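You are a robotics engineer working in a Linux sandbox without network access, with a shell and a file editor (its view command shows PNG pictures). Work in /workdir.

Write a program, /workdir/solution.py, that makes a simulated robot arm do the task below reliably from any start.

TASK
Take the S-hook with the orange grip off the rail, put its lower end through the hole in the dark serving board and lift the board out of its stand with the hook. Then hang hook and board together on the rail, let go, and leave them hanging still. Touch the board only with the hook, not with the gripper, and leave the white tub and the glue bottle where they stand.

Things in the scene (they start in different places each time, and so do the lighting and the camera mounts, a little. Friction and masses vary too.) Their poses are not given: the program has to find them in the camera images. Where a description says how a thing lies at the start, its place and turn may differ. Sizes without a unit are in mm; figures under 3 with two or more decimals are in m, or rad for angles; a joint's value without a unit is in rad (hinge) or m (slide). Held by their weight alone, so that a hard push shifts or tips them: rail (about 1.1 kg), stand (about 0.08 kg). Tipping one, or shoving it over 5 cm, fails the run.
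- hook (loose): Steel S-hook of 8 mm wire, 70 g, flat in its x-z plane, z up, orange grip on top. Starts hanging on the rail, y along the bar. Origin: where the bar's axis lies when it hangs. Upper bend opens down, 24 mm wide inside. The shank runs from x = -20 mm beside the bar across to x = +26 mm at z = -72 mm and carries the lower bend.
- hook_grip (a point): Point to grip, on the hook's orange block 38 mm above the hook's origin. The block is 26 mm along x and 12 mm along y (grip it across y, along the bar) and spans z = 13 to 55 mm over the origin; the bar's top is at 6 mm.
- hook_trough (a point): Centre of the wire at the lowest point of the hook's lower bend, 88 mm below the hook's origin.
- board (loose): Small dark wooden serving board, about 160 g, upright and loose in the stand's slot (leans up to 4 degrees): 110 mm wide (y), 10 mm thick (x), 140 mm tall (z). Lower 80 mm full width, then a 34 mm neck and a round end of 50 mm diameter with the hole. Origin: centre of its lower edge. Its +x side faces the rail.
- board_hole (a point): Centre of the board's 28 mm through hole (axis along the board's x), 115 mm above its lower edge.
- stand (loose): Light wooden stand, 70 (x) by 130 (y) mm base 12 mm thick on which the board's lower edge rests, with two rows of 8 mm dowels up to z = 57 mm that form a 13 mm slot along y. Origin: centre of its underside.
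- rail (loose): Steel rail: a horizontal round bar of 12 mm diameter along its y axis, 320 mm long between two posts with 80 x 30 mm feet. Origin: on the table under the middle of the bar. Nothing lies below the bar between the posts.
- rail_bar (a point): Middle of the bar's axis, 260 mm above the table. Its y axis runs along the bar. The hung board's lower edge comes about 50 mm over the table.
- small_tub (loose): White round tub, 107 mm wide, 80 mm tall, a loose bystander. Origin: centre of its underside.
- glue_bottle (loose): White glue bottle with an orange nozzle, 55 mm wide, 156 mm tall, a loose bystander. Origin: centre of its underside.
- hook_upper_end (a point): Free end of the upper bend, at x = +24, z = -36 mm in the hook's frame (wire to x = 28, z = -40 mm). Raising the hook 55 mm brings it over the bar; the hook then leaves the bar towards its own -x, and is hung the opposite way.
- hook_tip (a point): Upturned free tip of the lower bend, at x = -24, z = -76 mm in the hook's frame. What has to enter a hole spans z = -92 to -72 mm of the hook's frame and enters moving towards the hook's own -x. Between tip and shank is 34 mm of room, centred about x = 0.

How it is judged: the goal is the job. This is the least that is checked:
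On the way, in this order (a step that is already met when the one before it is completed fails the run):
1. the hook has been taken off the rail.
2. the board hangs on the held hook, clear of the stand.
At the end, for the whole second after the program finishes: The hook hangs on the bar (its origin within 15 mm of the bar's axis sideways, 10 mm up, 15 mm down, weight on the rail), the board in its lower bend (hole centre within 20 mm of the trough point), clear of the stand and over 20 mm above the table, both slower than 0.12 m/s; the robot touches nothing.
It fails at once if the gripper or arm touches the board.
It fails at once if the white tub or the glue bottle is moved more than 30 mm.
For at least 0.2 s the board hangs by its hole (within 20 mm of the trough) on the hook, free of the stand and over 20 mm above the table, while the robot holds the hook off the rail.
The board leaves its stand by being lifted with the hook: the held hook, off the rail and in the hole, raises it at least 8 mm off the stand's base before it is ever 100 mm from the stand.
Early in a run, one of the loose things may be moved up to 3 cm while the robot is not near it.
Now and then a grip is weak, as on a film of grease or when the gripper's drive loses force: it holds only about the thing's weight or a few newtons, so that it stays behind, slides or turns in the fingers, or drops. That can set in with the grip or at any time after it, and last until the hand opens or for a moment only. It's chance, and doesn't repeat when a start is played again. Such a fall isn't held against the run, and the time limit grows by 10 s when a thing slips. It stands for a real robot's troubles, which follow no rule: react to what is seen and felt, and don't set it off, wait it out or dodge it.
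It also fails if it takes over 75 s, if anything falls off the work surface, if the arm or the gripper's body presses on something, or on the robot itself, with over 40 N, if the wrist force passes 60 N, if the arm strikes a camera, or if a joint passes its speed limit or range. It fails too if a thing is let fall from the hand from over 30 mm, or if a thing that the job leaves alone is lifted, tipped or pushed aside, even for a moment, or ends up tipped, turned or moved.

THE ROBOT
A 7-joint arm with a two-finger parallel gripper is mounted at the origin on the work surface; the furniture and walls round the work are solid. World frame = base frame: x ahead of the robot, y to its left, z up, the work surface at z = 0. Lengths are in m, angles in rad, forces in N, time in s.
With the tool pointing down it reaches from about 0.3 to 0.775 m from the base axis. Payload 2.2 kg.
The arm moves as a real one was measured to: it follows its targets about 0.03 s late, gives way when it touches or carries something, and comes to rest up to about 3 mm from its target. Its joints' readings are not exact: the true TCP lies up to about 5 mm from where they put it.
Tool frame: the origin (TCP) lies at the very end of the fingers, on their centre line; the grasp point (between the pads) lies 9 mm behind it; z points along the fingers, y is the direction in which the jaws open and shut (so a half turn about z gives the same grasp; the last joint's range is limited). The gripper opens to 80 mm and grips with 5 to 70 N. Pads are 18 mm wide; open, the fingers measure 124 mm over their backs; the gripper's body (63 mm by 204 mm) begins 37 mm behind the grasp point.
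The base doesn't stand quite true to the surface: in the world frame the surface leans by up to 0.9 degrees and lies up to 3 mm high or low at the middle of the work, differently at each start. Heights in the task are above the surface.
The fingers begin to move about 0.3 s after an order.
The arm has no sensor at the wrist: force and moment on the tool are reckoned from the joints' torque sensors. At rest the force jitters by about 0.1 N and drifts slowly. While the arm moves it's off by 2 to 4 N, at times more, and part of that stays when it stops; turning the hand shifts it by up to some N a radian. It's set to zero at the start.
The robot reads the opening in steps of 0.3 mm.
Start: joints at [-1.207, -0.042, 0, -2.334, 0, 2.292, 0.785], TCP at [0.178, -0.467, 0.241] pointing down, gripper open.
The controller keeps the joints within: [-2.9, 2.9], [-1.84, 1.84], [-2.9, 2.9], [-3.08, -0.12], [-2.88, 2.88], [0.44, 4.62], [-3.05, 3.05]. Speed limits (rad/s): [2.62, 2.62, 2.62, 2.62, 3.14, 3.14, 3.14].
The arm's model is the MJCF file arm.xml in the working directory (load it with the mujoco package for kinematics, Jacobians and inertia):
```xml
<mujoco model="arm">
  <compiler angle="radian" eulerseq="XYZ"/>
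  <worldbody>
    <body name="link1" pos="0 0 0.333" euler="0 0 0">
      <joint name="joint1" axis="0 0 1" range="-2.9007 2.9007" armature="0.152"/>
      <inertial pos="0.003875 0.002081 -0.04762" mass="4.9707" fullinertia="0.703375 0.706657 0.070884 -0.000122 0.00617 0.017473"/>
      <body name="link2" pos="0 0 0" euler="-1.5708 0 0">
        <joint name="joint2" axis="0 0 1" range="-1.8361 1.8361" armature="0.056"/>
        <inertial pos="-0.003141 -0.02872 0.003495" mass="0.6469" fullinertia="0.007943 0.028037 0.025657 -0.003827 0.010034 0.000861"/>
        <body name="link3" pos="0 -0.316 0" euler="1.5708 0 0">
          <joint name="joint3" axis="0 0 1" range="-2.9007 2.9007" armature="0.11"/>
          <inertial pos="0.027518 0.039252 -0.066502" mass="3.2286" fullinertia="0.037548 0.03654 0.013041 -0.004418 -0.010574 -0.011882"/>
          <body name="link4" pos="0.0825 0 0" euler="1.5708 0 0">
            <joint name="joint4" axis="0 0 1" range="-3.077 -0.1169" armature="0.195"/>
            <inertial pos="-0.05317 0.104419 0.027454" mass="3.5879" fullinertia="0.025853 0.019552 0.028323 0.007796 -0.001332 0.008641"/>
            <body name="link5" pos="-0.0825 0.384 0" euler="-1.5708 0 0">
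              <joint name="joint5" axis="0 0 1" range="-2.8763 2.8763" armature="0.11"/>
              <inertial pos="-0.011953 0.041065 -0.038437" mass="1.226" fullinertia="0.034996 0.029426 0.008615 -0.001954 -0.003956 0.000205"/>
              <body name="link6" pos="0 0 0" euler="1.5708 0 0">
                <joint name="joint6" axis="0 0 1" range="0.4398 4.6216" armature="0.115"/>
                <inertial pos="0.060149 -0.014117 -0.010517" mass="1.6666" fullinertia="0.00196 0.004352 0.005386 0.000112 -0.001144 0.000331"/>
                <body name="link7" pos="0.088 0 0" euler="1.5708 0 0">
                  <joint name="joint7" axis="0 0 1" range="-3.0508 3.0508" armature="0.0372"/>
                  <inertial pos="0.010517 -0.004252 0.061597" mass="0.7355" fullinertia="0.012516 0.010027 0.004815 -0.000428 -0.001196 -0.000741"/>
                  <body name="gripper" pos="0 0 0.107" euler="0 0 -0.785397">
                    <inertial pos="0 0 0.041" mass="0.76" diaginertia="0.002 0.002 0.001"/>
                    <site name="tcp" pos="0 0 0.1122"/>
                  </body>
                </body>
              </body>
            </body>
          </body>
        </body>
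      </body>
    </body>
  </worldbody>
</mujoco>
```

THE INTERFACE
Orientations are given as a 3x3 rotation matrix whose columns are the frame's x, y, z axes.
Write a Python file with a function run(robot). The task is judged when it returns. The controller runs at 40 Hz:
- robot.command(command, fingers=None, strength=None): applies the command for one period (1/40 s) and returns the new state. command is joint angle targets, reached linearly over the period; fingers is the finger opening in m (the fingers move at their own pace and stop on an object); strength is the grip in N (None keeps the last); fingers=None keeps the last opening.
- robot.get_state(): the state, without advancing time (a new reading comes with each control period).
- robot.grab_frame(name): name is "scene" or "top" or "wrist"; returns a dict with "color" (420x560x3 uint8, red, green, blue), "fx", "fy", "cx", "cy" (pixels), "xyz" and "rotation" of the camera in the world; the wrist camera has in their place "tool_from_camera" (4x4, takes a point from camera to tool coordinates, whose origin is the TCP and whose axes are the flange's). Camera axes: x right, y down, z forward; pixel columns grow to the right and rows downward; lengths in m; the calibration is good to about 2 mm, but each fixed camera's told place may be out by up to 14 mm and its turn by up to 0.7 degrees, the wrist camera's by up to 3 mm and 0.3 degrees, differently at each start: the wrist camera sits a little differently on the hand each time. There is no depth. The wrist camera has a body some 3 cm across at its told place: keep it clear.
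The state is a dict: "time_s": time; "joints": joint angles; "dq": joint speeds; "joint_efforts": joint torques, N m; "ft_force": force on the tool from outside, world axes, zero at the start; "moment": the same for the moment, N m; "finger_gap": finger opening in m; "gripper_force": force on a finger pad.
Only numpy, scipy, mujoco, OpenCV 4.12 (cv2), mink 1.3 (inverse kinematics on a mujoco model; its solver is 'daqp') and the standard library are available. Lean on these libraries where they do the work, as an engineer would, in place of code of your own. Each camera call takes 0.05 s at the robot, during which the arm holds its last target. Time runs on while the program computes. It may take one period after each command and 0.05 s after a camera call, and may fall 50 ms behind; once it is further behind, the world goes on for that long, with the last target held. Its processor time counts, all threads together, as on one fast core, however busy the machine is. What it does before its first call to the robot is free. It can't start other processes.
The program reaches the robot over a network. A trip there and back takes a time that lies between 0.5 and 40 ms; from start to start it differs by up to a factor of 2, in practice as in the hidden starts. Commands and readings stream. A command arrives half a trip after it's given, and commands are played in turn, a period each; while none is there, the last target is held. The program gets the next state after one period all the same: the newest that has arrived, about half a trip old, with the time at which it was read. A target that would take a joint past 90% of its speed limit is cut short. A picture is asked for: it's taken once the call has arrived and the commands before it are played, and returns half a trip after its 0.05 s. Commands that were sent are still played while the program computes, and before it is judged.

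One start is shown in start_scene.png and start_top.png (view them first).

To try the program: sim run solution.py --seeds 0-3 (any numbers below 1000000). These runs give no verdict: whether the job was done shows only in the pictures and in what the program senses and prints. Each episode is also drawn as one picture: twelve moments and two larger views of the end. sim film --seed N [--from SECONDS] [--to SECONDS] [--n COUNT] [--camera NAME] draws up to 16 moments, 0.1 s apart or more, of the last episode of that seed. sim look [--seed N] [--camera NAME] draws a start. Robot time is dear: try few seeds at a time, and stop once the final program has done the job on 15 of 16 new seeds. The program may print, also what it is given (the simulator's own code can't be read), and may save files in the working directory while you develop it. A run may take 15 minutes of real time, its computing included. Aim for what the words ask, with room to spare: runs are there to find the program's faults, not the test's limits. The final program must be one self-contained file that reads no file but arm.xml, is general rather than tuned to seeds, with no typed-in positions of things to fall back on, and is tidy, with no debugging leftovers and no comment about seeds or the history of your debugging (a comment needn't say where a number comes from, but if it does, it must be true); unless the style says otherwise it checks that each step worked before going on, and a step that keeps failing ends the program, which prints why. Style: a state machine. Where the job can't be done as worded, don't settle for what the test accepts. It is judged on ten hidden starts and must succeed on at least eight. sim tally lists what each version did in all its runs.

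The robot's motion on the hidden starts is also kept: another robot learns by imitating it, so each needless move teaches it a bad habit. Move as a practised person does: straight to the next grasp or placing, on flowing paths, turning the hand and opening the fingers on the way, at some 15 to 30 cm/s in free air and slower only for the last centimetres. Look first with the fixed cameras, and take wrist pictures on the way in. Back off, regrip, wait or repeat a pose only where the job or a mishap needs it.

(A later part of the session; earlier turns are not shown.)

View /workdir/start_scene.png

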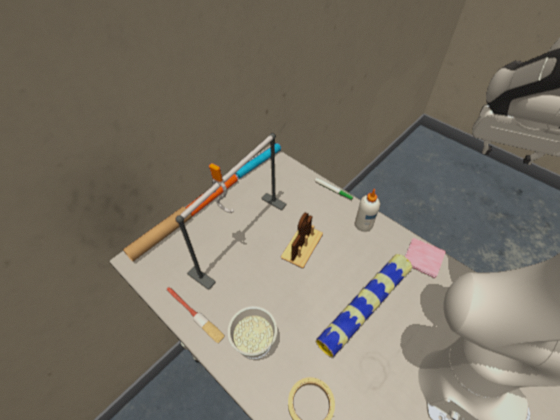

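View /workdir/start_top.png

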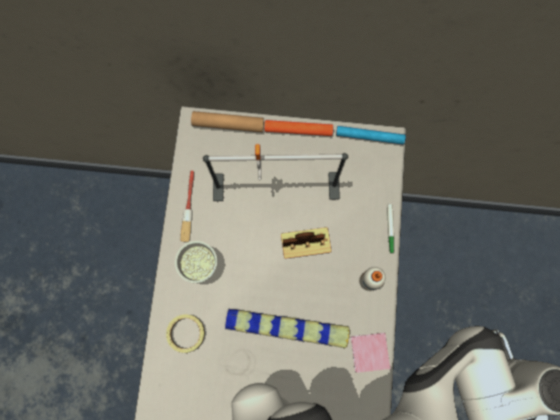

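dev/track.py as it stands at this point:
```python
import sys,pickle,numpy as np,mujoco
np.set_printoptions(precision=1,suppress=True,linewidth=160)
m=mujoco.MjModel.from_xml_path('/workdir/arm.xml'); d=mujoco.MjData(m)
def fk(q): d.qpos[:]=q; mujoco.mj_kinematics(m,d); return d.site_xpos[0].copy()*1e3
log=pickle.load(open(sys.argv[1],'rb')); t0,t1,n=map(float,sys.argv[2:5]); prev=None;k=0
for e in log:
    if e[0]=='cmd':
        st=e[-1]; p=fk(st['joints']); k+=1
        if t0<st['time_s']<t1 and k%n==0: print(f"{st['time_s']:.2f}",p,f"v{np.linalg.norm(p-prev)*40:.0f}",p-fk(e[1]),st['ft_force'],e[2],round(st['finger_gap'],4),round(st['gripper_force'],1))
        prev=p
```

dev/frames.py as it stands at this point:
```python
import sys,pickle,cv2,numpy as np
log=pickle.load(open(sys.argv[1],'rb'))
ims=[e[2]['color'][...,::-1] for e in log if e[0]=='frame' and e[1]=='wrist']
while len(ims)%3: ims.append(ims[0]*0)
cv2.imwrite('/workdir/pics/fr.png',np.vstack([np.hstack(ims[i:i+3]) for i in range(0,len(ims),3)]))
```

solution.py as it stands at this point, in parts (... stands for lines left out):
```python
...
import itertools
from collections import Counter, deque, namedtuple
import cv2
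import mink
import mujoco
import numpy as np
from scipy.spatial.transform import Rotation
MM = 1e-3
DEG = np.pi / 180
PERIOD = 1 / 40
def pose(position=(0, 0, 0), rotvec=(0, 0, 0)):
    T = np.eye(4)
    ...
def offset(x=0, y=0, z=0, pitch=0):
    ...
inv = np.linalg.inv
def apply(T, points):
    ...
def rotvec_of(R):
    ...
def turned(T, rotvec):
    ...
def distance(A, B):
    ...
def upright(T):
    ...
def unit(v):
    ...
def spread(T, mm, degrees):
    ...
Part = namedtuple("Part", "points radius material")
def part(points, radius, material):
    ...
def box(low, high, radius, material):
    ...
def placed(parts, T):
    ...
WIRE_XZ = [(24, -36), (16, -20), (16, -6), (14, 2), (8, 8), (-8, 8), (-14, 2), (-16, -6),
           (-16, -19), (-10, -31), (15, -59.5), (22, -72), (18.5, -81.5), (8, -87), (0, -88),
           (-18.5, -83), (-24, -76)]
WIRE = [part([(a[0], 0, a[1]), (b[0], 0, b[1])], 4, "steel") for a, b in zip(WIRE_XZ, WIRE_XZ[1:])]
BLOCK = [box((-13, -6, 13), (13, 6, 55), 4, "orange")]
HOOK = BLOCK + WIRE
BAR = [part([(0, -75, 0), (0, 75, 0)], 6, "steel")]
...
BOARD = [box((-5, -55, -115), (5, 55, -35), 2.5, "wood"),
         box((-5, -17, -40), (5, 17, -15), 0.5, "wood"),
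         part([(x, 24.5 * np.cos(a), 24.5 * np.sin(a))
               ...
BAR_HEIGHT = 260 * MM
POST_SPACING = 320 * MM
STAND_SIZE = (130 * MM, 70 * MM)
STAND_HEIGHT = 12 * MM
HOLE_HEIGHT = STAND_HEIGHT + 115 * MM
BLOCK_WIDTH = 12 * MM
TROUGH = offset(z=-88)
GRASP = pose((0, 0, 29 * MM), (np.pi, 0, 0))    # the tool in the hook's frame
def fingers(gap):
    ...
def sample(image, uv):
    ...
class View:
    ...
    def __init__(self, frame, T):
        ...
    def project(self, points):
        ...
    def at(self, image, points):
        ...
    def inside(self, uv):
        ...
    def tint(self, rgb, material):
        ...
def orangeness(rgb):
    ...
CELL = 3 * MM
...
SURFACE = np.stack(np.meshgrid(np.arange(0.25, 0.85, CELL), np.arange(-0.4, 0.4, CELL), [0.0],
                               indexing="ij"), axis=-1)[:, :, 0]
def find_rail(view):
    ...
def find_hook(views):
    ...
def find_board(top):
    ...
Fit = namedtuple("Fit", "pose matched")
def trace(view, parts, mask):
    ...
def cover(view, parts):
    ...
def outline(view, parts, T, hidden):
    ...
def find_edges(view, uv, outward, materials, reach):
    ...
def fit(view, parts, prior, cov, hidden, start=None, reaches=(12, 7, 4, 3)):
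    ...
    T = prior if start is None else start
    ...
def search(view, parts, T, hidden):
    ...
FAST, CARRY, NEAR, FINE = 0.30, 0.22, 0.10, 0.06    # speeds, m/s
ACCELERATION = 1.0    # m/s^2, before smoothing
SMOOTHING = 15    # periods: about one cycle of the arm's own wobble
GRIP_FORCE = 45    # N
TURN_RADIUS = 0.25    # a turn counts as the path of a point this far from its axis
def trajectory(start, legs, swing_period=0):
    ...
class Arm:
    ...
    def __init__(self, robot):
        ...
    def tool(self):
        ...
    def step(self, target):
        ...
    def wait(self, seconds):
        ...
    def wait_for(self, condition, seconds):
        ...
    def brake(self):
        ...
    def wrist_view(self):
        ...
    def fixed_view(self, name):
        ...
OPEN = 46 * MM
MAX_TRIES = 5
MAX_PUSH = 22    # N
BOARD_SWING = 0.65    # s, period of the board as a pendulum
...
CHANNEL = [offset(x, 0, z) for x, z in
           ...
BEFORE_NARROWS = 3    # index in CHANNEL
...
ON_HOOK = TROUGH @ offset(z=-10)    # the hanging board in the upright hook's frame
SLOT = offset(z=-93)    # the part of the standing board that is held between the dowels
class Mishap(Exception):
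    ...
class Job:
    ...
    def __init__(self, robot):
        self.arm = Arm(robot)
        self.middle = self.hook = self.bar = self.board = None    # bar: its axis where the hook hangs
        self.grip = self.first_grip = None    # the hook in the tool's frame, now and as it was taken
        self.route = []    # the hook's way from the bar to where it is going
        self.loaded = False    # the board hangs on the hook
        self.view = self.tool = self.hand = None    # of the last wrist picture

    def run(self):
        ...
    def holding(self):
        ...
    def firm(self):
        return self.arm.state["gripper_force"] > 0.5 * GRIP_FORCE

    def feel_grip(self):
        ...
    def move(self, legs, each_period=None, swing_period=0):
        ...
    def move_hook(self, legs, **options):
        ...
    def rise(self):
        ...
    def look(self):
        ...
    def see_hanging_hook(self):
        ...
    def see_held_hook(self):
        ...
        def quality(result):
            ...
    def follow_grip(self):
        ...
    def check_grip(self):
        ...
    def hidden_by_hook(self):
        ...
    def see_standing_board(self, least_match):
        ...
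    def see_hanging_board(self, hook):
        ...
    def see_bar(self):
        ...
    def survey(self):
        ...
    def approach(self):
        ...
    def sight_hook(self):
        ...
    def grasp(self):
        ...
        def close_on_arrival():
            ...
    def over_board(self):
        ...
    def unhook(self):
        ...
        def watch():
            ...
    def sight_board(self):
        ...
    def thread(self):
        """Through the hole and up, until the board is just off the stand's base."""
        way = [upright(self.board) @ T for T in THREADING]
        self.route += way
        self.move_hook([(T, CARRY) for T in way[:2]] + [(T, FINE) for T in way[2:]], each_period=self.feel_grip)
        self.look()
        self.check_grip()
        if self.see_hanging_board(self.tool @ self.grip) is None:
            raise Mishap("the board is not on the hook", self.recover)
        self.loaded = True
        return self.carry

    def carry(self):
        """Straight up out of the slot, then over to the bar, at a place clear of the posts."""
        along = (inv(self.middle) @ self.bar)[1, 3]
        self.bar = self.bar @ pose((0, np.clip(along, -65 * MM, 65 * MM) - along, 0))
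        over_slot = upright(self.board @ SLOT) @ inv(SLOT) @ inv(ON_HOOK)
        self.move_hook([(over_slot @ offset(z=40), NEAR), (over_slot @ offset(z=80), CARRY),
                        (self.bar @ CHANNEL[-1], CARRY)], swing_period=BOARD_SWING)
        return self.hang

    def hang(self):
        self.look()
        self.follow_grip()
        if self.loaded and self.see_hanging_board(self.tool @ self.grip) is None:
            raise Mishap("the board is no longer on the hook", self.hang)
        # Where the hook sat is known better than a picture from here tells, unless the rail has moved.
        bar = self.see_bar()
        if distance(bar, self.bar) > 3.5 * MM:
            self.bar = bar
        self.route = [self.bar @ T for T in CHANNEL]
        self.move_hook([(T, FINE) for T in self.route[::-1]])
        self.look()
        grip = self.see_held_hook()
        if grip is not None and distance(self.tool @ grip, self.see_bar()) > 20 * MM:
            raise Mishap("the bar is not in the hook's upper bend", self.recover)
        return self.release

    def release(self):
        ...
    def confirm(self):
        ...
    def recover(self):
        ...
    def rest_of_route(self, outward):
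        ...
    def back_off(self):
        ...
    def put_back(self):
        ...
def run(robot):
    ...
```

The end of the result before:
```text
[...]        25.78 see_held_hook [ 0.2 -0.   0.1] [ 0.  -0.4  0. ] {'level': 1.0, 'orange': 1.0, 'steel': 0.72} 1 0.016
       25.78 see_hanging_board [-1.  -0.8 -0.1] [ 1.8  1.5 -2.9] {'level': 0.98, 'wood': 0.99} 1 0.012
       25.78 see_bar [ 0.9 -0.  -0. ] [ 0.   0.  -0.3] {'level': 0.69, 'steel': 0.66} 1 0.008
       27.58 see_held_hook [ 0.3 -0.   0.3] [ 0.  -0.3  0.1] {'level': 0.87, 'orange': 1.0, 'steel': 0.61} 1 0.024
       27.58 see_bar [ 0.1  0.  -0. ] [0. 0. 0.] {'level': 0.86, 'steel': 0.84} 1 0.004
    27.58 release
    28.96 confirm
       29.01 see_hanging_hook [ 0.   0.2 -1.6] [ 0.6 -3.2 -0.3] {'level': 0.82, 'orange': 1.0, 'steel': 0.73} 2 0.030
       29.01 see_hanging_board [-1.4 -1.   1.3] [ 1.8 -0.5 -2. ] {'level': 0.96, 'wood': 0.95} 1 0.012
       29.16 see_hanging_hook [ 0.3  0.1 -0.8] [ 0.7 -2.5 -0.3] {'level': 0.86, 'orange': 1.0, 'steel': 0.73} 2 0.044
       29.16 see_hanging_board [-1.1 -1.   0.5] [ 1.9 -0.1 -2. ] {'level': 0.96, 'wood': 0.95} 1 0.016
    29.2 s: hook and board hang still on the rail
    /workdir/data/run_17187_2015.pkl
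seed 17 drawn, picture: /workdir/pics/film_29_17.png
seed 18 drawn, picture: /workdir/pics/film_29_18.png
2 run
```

```bash
cd /workdir; python dev/track.py data/run_17187_2015.pkl 7.2 12.2 1 | awk '{print $NF}' | sort | uniq -c; cat > dev/t9.py <<'E'
import sys; sys.path.insert(0,'dev')
exec(open('dev/t7.py').read().split('E=[]')[0])
V=views(sys.argv[1]); ims=[]
for k in map(int,sys.argv[2:]):
    j=job(V,k); j.grip=inv(GRASP)@offset(-1,0,1); g=j.see_held_hook(); print(k,loc(inv(GRASP),g)); v=j.view
    im=cv2.resize(np.clip((v.rgb[...,::-1]/255)**.7*255,0,255).astype(np.uint8),None,fx=6,fy=6,interpolation=cv2.INTER_CUBIC)
    P,N,M=outline(v,HOOK,j.tool@g,cover(v,j.hand[1:])); uv=v.project(P); gp,ok=find_edges(v,uv,unit(v.project(P+1e-3*N)-uv),M,3)
    for p,a,b in zip(uv,gp,ok): cv2.circle(im,tuple(np.round(p*6+2.5).astype(int)),2,(0,255,0) if b and abs(a)<1.3 else (0,0,255) if b else (255,0,0),-1)
    ims.append(im[140*6:310*6,215*6:280*6])
cv2.imwrite('pics/fr.png',np.hstack(ims))
E
python dev/t9.py data/run_17187_2015.pkl 4 5 6 7 9
```

View /workdir/pics/fr.png

```text
    162 25.6
      1 25.7
      1 25.8
      1 26.0
      1 26.8
      1 29.3
      1 38.0
     21 45.0
4 [ 0.2 -0.4  1.2 -0.   1.1  0.1]
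5 [ 0.5 -0.5  1.6 -0.1  1.1  0. ]
6 [ 0.7 -0.4  1.8 -0.1  0.9 -0. ]
7 [-1.1 -0.5  0.6 -0.1  3.2  0.1]
9 [-1.1 -0.6  0.3 -0.1  3.   0.1]
```

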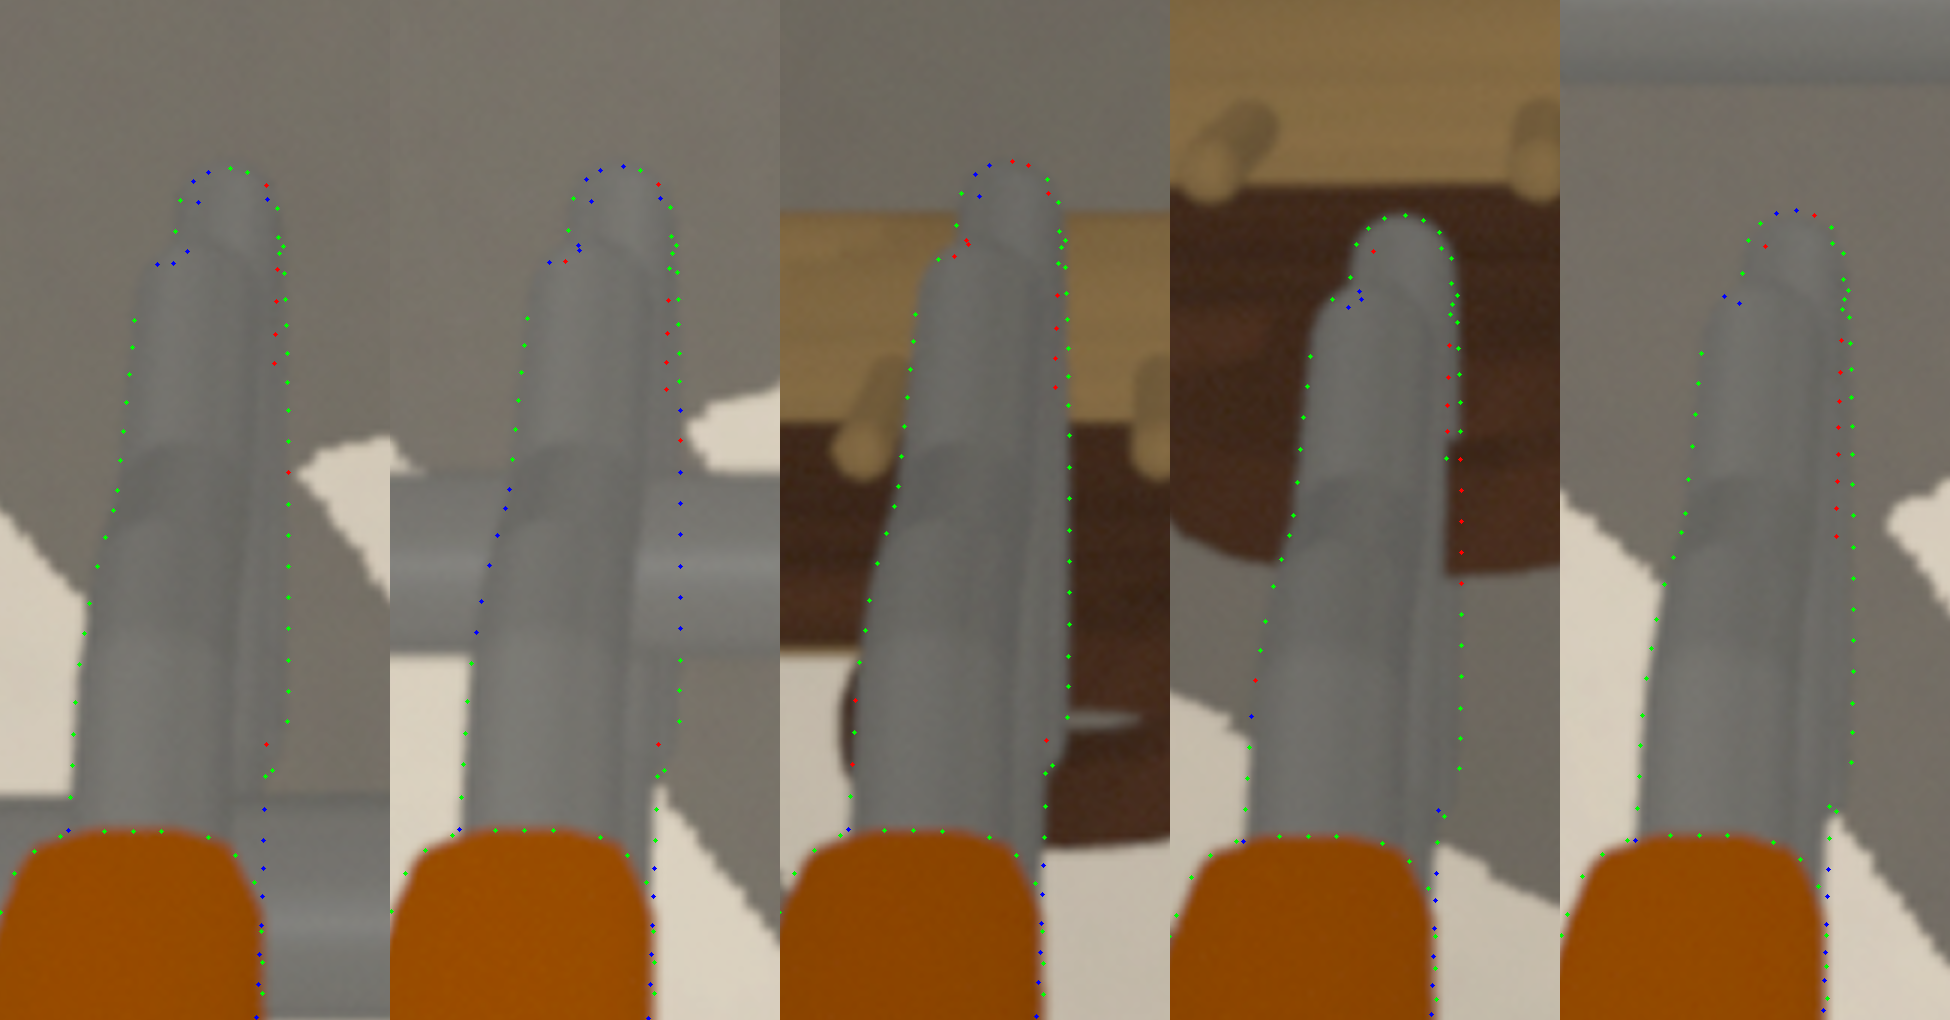

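```bash
cd /workdir; python - <<'E'
s=open('solution.py').read()
def rep(a,b):
    global s
    assert s.count(a)==1,a
    s=s.replace(a,b)
rep("> 0.5 * GRIP_FORCE","> 0.9 * GRIP_FORCE")
rep("(mid > 6)","(mid > 4)")
rep('''            raise Mishap("the board is not on the hook", self.recover)
        self.loaded = True
''','''            raise Mishap("the board is not on the hook", self.recover)
''')
a=s.index("    def carry(self):"); b=s.index("    def hang(self):")
s=s[:a]+'''    def carry(self):
        """Straight up out of the slot, then over to the bar, at a place clear of the posts."""
        along = (inv(self.middle) @ self.bar)[1, 3]
        self.bar = self.bar @ pose((0, np.clip(along, -65 * MM, 65 * MM) - along, 0))
        over_slot = upright(self.board @ SLOT) @ inv(SLOT) @ inv(ON_HOOK)

        def watch():
            """The board can be set down again as long as it is well down between the dowels."""
            self.loaded |= (self.arm.target @ self.grip)[2, 3] > over_slot[2, 3] + 30 * MM
            if not self.loaded:
                self.feel_grip()

        lift = [] if self.loaded else [(over_slot @ offset(z=40), NEAR), (over_slot @ offset(z=80), CARRY)]
        self.move_hook(lift + [(self.bar @ CHANNEL[-1], CARRY)], each_period=watch, swing_period=BOARD_SWING)
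        return self.hang

'''+s[b:]
rep("# the board hangs on the hook","# the board is out of the stand, on the hook")
open('solution.py','w').write(s)
E
python dev/track.py data/run_17165_2014.pkl 0 14.5 3 | cut -c1-62 | paste - - | column -t -s$'\t'; sed -n '/^# -* the job/,$p' solution.py
```

```text
# ---------------------------------------------------------------- the job

OPEN = 46 * MM
MAX_TRIES = 5
MAX_PUSH = 22    # N
BOARD_SWING = 0.65    # s, period of the board as a pendulum
# The hook's origin, in the bar's frame, on its way off the bar. It keeps the bar midway between
# the free end and the slanting shank, which leave about 1 mm on either side.
CHANNEL = [offset(x, 0, z) for x, z in
           [(0, 0), (0, 17), (-3, 25), (-9, 34), (-15.5, 43.5), (-22, 49), (-32, 53.5), (-44, 56)]]
BEFORE_NARROWS = 3    # index in CHANNEL
# The hook, in the board's frame, as its lower bend follows the hole's middle. Leaning it a little
# lays the upturned tip flatter and keeps the hand away from the rail.
OVER_BOARD, *THREADING = [offset(x, 0, z, pitch=-5) @ inv(TROUGH) for x, z in
                          [(42, 45), (42, 25), (42, -8), (28, -7.5), (18, -5.5), (10, -2), (4, 1), (0, 5), (0, 20)]]
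ON_HOOK = TROUGH @ offset(z=-10)    # the hanging board in the upright hook's frame
SLOT = offset(z=-93)    # the part of the standing board that is held between the dowels


class Mishap(Exception):
    """A step did not work. Its arguments are the reason and the state that deals with it."""


class Job:
    """Each state is a method that returns the next state, or raises Mishap.

    survey > approach > sight_hook > grasp > unhook > sight_board > thread > carry > hang > release
    > confirm. After a slip: recover > put_back > hang > release > sight_hook, and on from there.
    """

    def __init__(self, robot):
        self.arm = Arm(robot)
        self.middle = self.hook = self.bar = self.board = None    # bar: its axis where the hook hangs
        self.grip = self.first_grip = None    # the hook in the tool's frame, now and as it was taken
        self.route = []    # the hook's way from the bar to where it is going
        self.loaded = False    # the board is out of the stand, on the hook
        self.view = self.tool = self.hand = None    # of the last wrist picture

    def run(self):
        state, failures = self.survey, Counter()
        while state:
            try:
                state = state()
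            except Mishap as mishap:
                reason, remedy = mishap.args
                failures[state] += 1
                print(f"{self.arm.state['time_s']:.1f} s, {state.__name__}: {reason}")
                if remedy is None or failures[state] >= MAX_TRIES:
                    print(f"Stopped, the job is not done: {reason}")
                    return
                self.arm.brake()
                state = remedy
        print(f"{self.arm.state['time_s']:.1f} s: hook and board hang still on the rail")

    # ------------------------------------------------------------ moving and feeling

    def holding(self):
        return self.grip is not None and abs(self.arm.state["finger_gap"] - BLOCK_WIDTH) < 3 * MM

    def firm(self):
        return self.arm.state["gripper_force"] > 0.9 * GRIP_FORCE

    def feel_grip(self):
        if not self.firm():
            raise Mishap("the grip has lost its force", self.recover)

    def move(self, legs, each_period=None, swing_period=0):
        force = self.arm.state["ft_force"]
        for target in trajectory(self.arm.target, legs, swing_period):
            self.arm.step(target)
            if np.linalg.norm(self.arm.state["ft_force"] - force) > MAX_PUSH:
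                raise Mishap("the hand pushes against something", self.recover)
            if self.grip is not None and not self.holding():
                raise Mishap("the hook has slid out of the fingers", self.recover)
            if each_period:
                each_period()

    def move_hook(self, legs, **options):
        self.move([(hook @ inv(self.grip), speed) for hook, speed in legs], **options)

    def rise(self):
        """The leg, if one is needed, that lifts the empty hand clear of the hook and the rail."""
        lack = self.bar[2, 3] + 75 * MM - self.arm.target[2, 3]
        near = distance(self.arm.target, self.middle) < 0.35
        return [(pose((0, 0, lack + 15 * MM)) @ self.arm.target, CARRY)] if near and lack > 0 else []

    # ------------------------------------------------------------ seeing

    def look(self):
        self.view, self.tool = self.arm.wrist_view()
        self.hand = placed(fingers(self.arm.state["finger_gap"]), self.tool)

    def see_hanging_hook(self):
        hidden = cover(self.view, self.hand)
        cov = spread(self.bar, (20, 20, 4), (3, 8, 4))
        found = search(self.view, BLOCK, self.bar, hidden)
        found = fit(self.view, BLOCK, found, cov, hidden, reaches=(12, 6)).pose
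        seen = fit(self.view, HOOK + BAR, self.bar, cov, hidden, found)
        return seen.pose if seen.matched["orange"] > 0.7 and seen.matched["steel"] > 0.3 else None

    def see_held_hook(self):
        """The hook's pose in the hand. The pads let it slide and turn only in its own plane."""
        expected = self.tool @ self.grip
        hidden = cover(self.view, self.hand[1:])    # only the finger on the camera's side hides it
        seen = fit(self.view, HOOK, expected, spread(expected, (3, 2, 5), (0.3, 5, 0.5)), hidden)

        def quality(result):
            return result.matched["level"] + result.matched["orange"]

        for turn, slide in itertools.product((0, -8, 8, -20, 20), (8, 18, 0)):
            if quality(seen) > 1.55:
                break
            T = self.tool @ inv(GRASP) @ offset(z=38, pitch=turn) @ offset(z=-38 - slide)
            seen = max(seen, fit(self.view, HOOK, T, spread(T, (4, 2, 6), (0.5, 8, 0.8)), hidden), key=quality)
        return inv(self.tool) @ seen.pose if seen.matched["orange"] > 0.6 else None

    def follow_grip(self):
        """Brings the hook's pose in the hand up to date. Returns how far its trough has slipped."""
        grip = self.see_held_hook()
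        if grip is None:
            return np.inf
        if distance(grip @ TROUGH, self.grip @ TROUGH) > 2 * MM:
            self.grip = grip
        return distance(self.grip @ TROUGH, self.first_grip @ TROUGH)

    def check_grip(self):
        """Before the hook carries the board, a doubtful grip is given up and taken anew."""
        slip = self.follow_grip()
        if slip > 4 * MM:
            raise Mishap(f"the hook has slipped {slip / MM:.0f} mm in the fingers", self.recover)

    def hidden_by_hook(self):
        hook = self.hook if self.grip is None else self.tool @ self.grip
        return cover(self.view, self.hand + placed(HOOK, hook) + placed(BAR, self.bar))

    def see_standing_board(self, least_match):
        hidden = self.hidden_by_hook()
        found = search(self.view, BOARD, self.board, hidden)
        prior = pose((0, 0, HOLE_HEIGHT - found[2, 3])) @ upright(found)
        seen = fit(self.view, BOARD, prior, spread(prior, (20, 20, 4), (2, 2, 6)), hidden, found, (16, 10, 6, 3, 3))
        return seen.pose if seen.matched["wood"] > least_match else None

    def see_hanging_board(self, hook):
        """The board's pose if it hangs in the lower bend of a hook at that pose."""
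        hidden = self.hidden_by_hook()
        prior = upright(hook @ ON_HOOK)
        cov = spread(prior, (4, 3, 4), (4, 8, 15))
        for twist in (0, 20, -20):
            seen = fit(self.view, BOARD, prior, cov, hidden, turned(prior, (0, 0, twist * DEG)), (20, 12, 6, 3, 3))
            if seen.matched["wood"] > 0.45 and distance(seen.pose, prior) < 12 * MM:
                return seen.pose
        return None

    def see_bar(self):
        hidden = cover(self.view, self.hand + placed(HOOK, self.tool @ self.grip))
        cov = spread(self.bar, (15, 0.1, 0.5), (0.3, 0.1, 2))
        for reaches in ((10, 5, 3), (60, 25, 10, 5, 3)):
            seen = fit(self.view, BAR, self.bar, cov, hidden, reaches=reaches)
            if seen.matched["steel"] > 0.4:
                return upright(seen.pose)
        return self.bar

    # ------------------------------------------------------------ states

    def survey(self):
        top, scene = self.arm.fixed_view("top"), self.arm.fixed_view("scene")
        middle, hook = find_hook([top, scene])
        if self.board is None:
            self.board = find_board(top)
        if hook is None or self.board is None:
            raise Mishap("the fixed cameras do not find the " + ("hook on the rail" if hook is None else "board"),
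                         self.survey)
        self.middle, self.bar = middle, hook
        return self.approach

    def approach(self):
        """To a place just short of the hook, from which the wrist camera sees its side."""
        self.arm.opening = OPEN
        viewpoint = self.bar @ offset(-18, -25, 65) @ GRASP
        legs = self.rise()
        if not legs:
            here = self.arm.target
            halfway = (viewpoint - here)[:3, 3] * (0.5, 0.5, 0.9)
            legs = [(pose(halfway) @ turned(here, rotvec_of(viewpoint @ inv(here)) / 2), FAST)]
        self.move(legs + [(viewpoint, FAST)])
        return self.sight_hook

    def sight_hook(self):
        self.look()
        self.hook = self.see_hanging_hook()
        if self.hook is None:
            raise Mishap("the wrist camera does not find the hook on the bar",
                         self.approach if self.rise() else self.survey)
        self.bar = upright(self.hook)
        board = self.see_standing_board(least_match=0.8)
        if board is not None:
            self.board = board
        return self.grasp

    def grasp(self):
        goal = self.hook @ GRASP

        def close_on_arrival():
            if distance(self.arm.target, goal) < 20 * MM:
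                self.arm.opening = 0.0

        above = [(self.hook @ offset(z=45) @ GRASP, CARRY)] if distance(self.arm.target, goal) > 50 * MM else []
        self.move(above + [(goal, NEAR)], each_period=close_on_arrival)
        self.arm.wait_for(lambda state: self.firm(), 1.2)
        self.arm.wait(0.05)
        self.look()
        self.grip = inv(self.tool) @ self.hook
        if not self.holding() or not self.firm():
            raise Mishap("the fingers do not hold the block firmly", self.release)
        grip = self.see_held_hook()
        if grip is None or distance(grip @ GRASP, np.eye(4)) > 7 * MM:
            raise Mishap("the block does not lie well between the pads", self.release)
        self.grip = self.first_grip = grip
        self.bar = upright(self.tool @ grip)
        self.bar = self.see_bar()
        return self.unhook

    def over_board(self):
        """The hook in front of the hole and above the board's top, and clear of the bar."""
        hook = upright(self.board) @ OVER_BOARD
        too_near = max((inv(self.bar) @ hook)[0, 3] + 36 * MM, 0)
        return pose(-too_near * self.bar[:3, 0]) @ hook

    def unhook(self):
        self.route = [self.bar @ T for T in CHANNEL + [offset(-58, 0, 56)]] + [self.over_board()]
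        speeds = [FINE] * 5 + [NEAR] * 2 + [CARRY] * 2
        checked = False

        def watch():
            nonlocal checked
            self.feel_grip()
            if not checked and (self.arm.target @ self.grip)[2, 3] > self.route[BEFORE_NARROWS][2, 3]:
                checked = True
                self.look()
                self.check_grip()

        self.move_hook(list(zip(self.route[1:], speeds)), each_period=watch)
        return self.sight_board

    def sight_board(self):
        self.look()
        self.check_grip()
        board = self.see_standing_board(least_match=0.6)
        if board is None:
            raise Mishap("the wrist camera does not find the board", self.recover)
        self.board = board
        if distance(self.over_board(), self.route[-1]) > 30 * MM:
            self.route[-1] = self.over_board()
            self.move_hook([(self.route[-1], CARRY)])
            return self.sight_board
        return self.thread

    def thread(self):
        """Through the hole and up, until the board is just off the stand's base."""
        way = [upright(self.board) @ T for T in THREADING]
        self.route += way
        self.move_hook([(T, CARRY) for T in way[:2]] + [(T, FINE) for T in way[2:]], each_period=self.feel_grip)
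        self.look()
        self.check_grip()
        if self.see_hanging_board(self.tool @ self.grip) is None:
            raise Mishap("the board is not on the hook", self.recover)
        return self.carry

    def carry(self):
        """Straight up out of the slot, then over to the bar, at a place clear of the posts."""
        along = (inv(self.middle) @ self.bar)[1, 3]
        self.bar = self.bar @ pose((0, np.clip(along, -65 * MM, 65 * MM) - along, 0))
        over_slot = upright(self.board @ SLOT) @ inv(SLOT) @ inv(ON_HOOK)

        def watch():
            """The board can be set down again as long as it is well down between the dowels."""
            self.loaded |= (self.arm.target @ self.grip)[2, 3] > over_slot[2, 3] + 30 * MM
            if not self.loaded:
                self.feel_grip()

        lift = [] if self.loaded else [(over_slot @ offset(z=40), NEAR), (over_slot @ offset(z=80), CARRY)]
        self.move_hook(lift + [(self.bar @ CHANNEL[-1], CARRY)], each_period=watch, swing_period=BOARD_SWING)
        return self.hang

    def hang(self):
        self.look()
        self.follow_grip()
        if self.loaded and self.see_hanging_board(self.tool @ self.grip) is None:
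            raise Mishap("the board is no longer on the hook", self.hang)
        # Where the hook sat is known better than a picture from here tells, unless the rail has moved.
        bar = self.see_bar()
        if distance(bar, self.bar) > 3.5 * MM:
            self.bar = bar
        self.route = [self.bar @ T for T in CHANNEL]
        self.move_hook([(T, FINE) for T in self.route[::-1]])
        self.look()
        grip = self.see_held_hook()
        if grip is not None and distance(self.tool @ grip, self.see_bar()) > 20 * MM:
            raise Mishap("the bar is not in the hook's upper bend", self.recover)
        return self.release

    def release(self):
        self.grip = None
        self.arm.opening = OPEN
        if not self.arm.wait_for(lambda state: state["finger_gap"] > (0.6 if self.loaded else 0.9) * OPEN, 1.5):
            raise Mishap("the fingers do not open", self.release)
        if not self.loaded:
            return self.sight_hook
        self.move(self.rise())
        return self.confirm

    def confirm(self):
        before = None
        for _ in range(25):
            self.look()
            self.hook = self.see_hanging_hook()
            if self.hook is None:
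                raise Mishap("the hook does not hang on the bar", None)
            board = self.see_hanging_board(self.hook)
            if board is None:
                raise Mishap("the board does not hang on the hook", None)
            lower_edge = self.view.project(apply(board, BOARD[0].points))
            if before is not None and abs(lower_edge - before).max() < 5:
                return None
            before = lower_edge
            self.arm.wait(0.1)
        raise Mishap("the board keeps swinging", None)

    def recover(self):
        if not self.holding():
            return self.release
        if self.loaded:
            return self.back_off
        return self.put_back

    def rest_of_route(self, outward):
        """The route's points from the one nearest the held hook, outward or back to the bar."""
        hook = self.arm.target @ self.grip
        nearest = np.argmin([distance(hook @ TROUGH, T @ TROUGH) for T in self.route])
        return self.route[nearest:] if outward else self.route[nearest::-1]

    def back_off(self):
        """With the board, back to where the hook is clear of the bar."""
        if len(self.route) > len(CHANNEL):
            return self.carry
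        self.move_hook([(T, FINE) for T in self.rest_of_route(outward=True)])
        return self.hang

    def put_back(self):
        """Without the board, back along the route to hang the hook up and grip it anew."""
        self.look()
        self.follow_grip()
        way = self.rest_of_route(outward=False)
        if len(way) < len(CHANNEL):
            self.move_hook([(T, FINE) for T in way])
            return self.release
        way = way[:len(way) - len(CHANNEL) + 1]
        self.move_hook([(T, FINE if distance(T @ TROUGH, self.board) < 45 * MM else CARRY) for T in way])
        return self.hang


def run(robot):
    Job(robot).run()
bash: column: command not found
```

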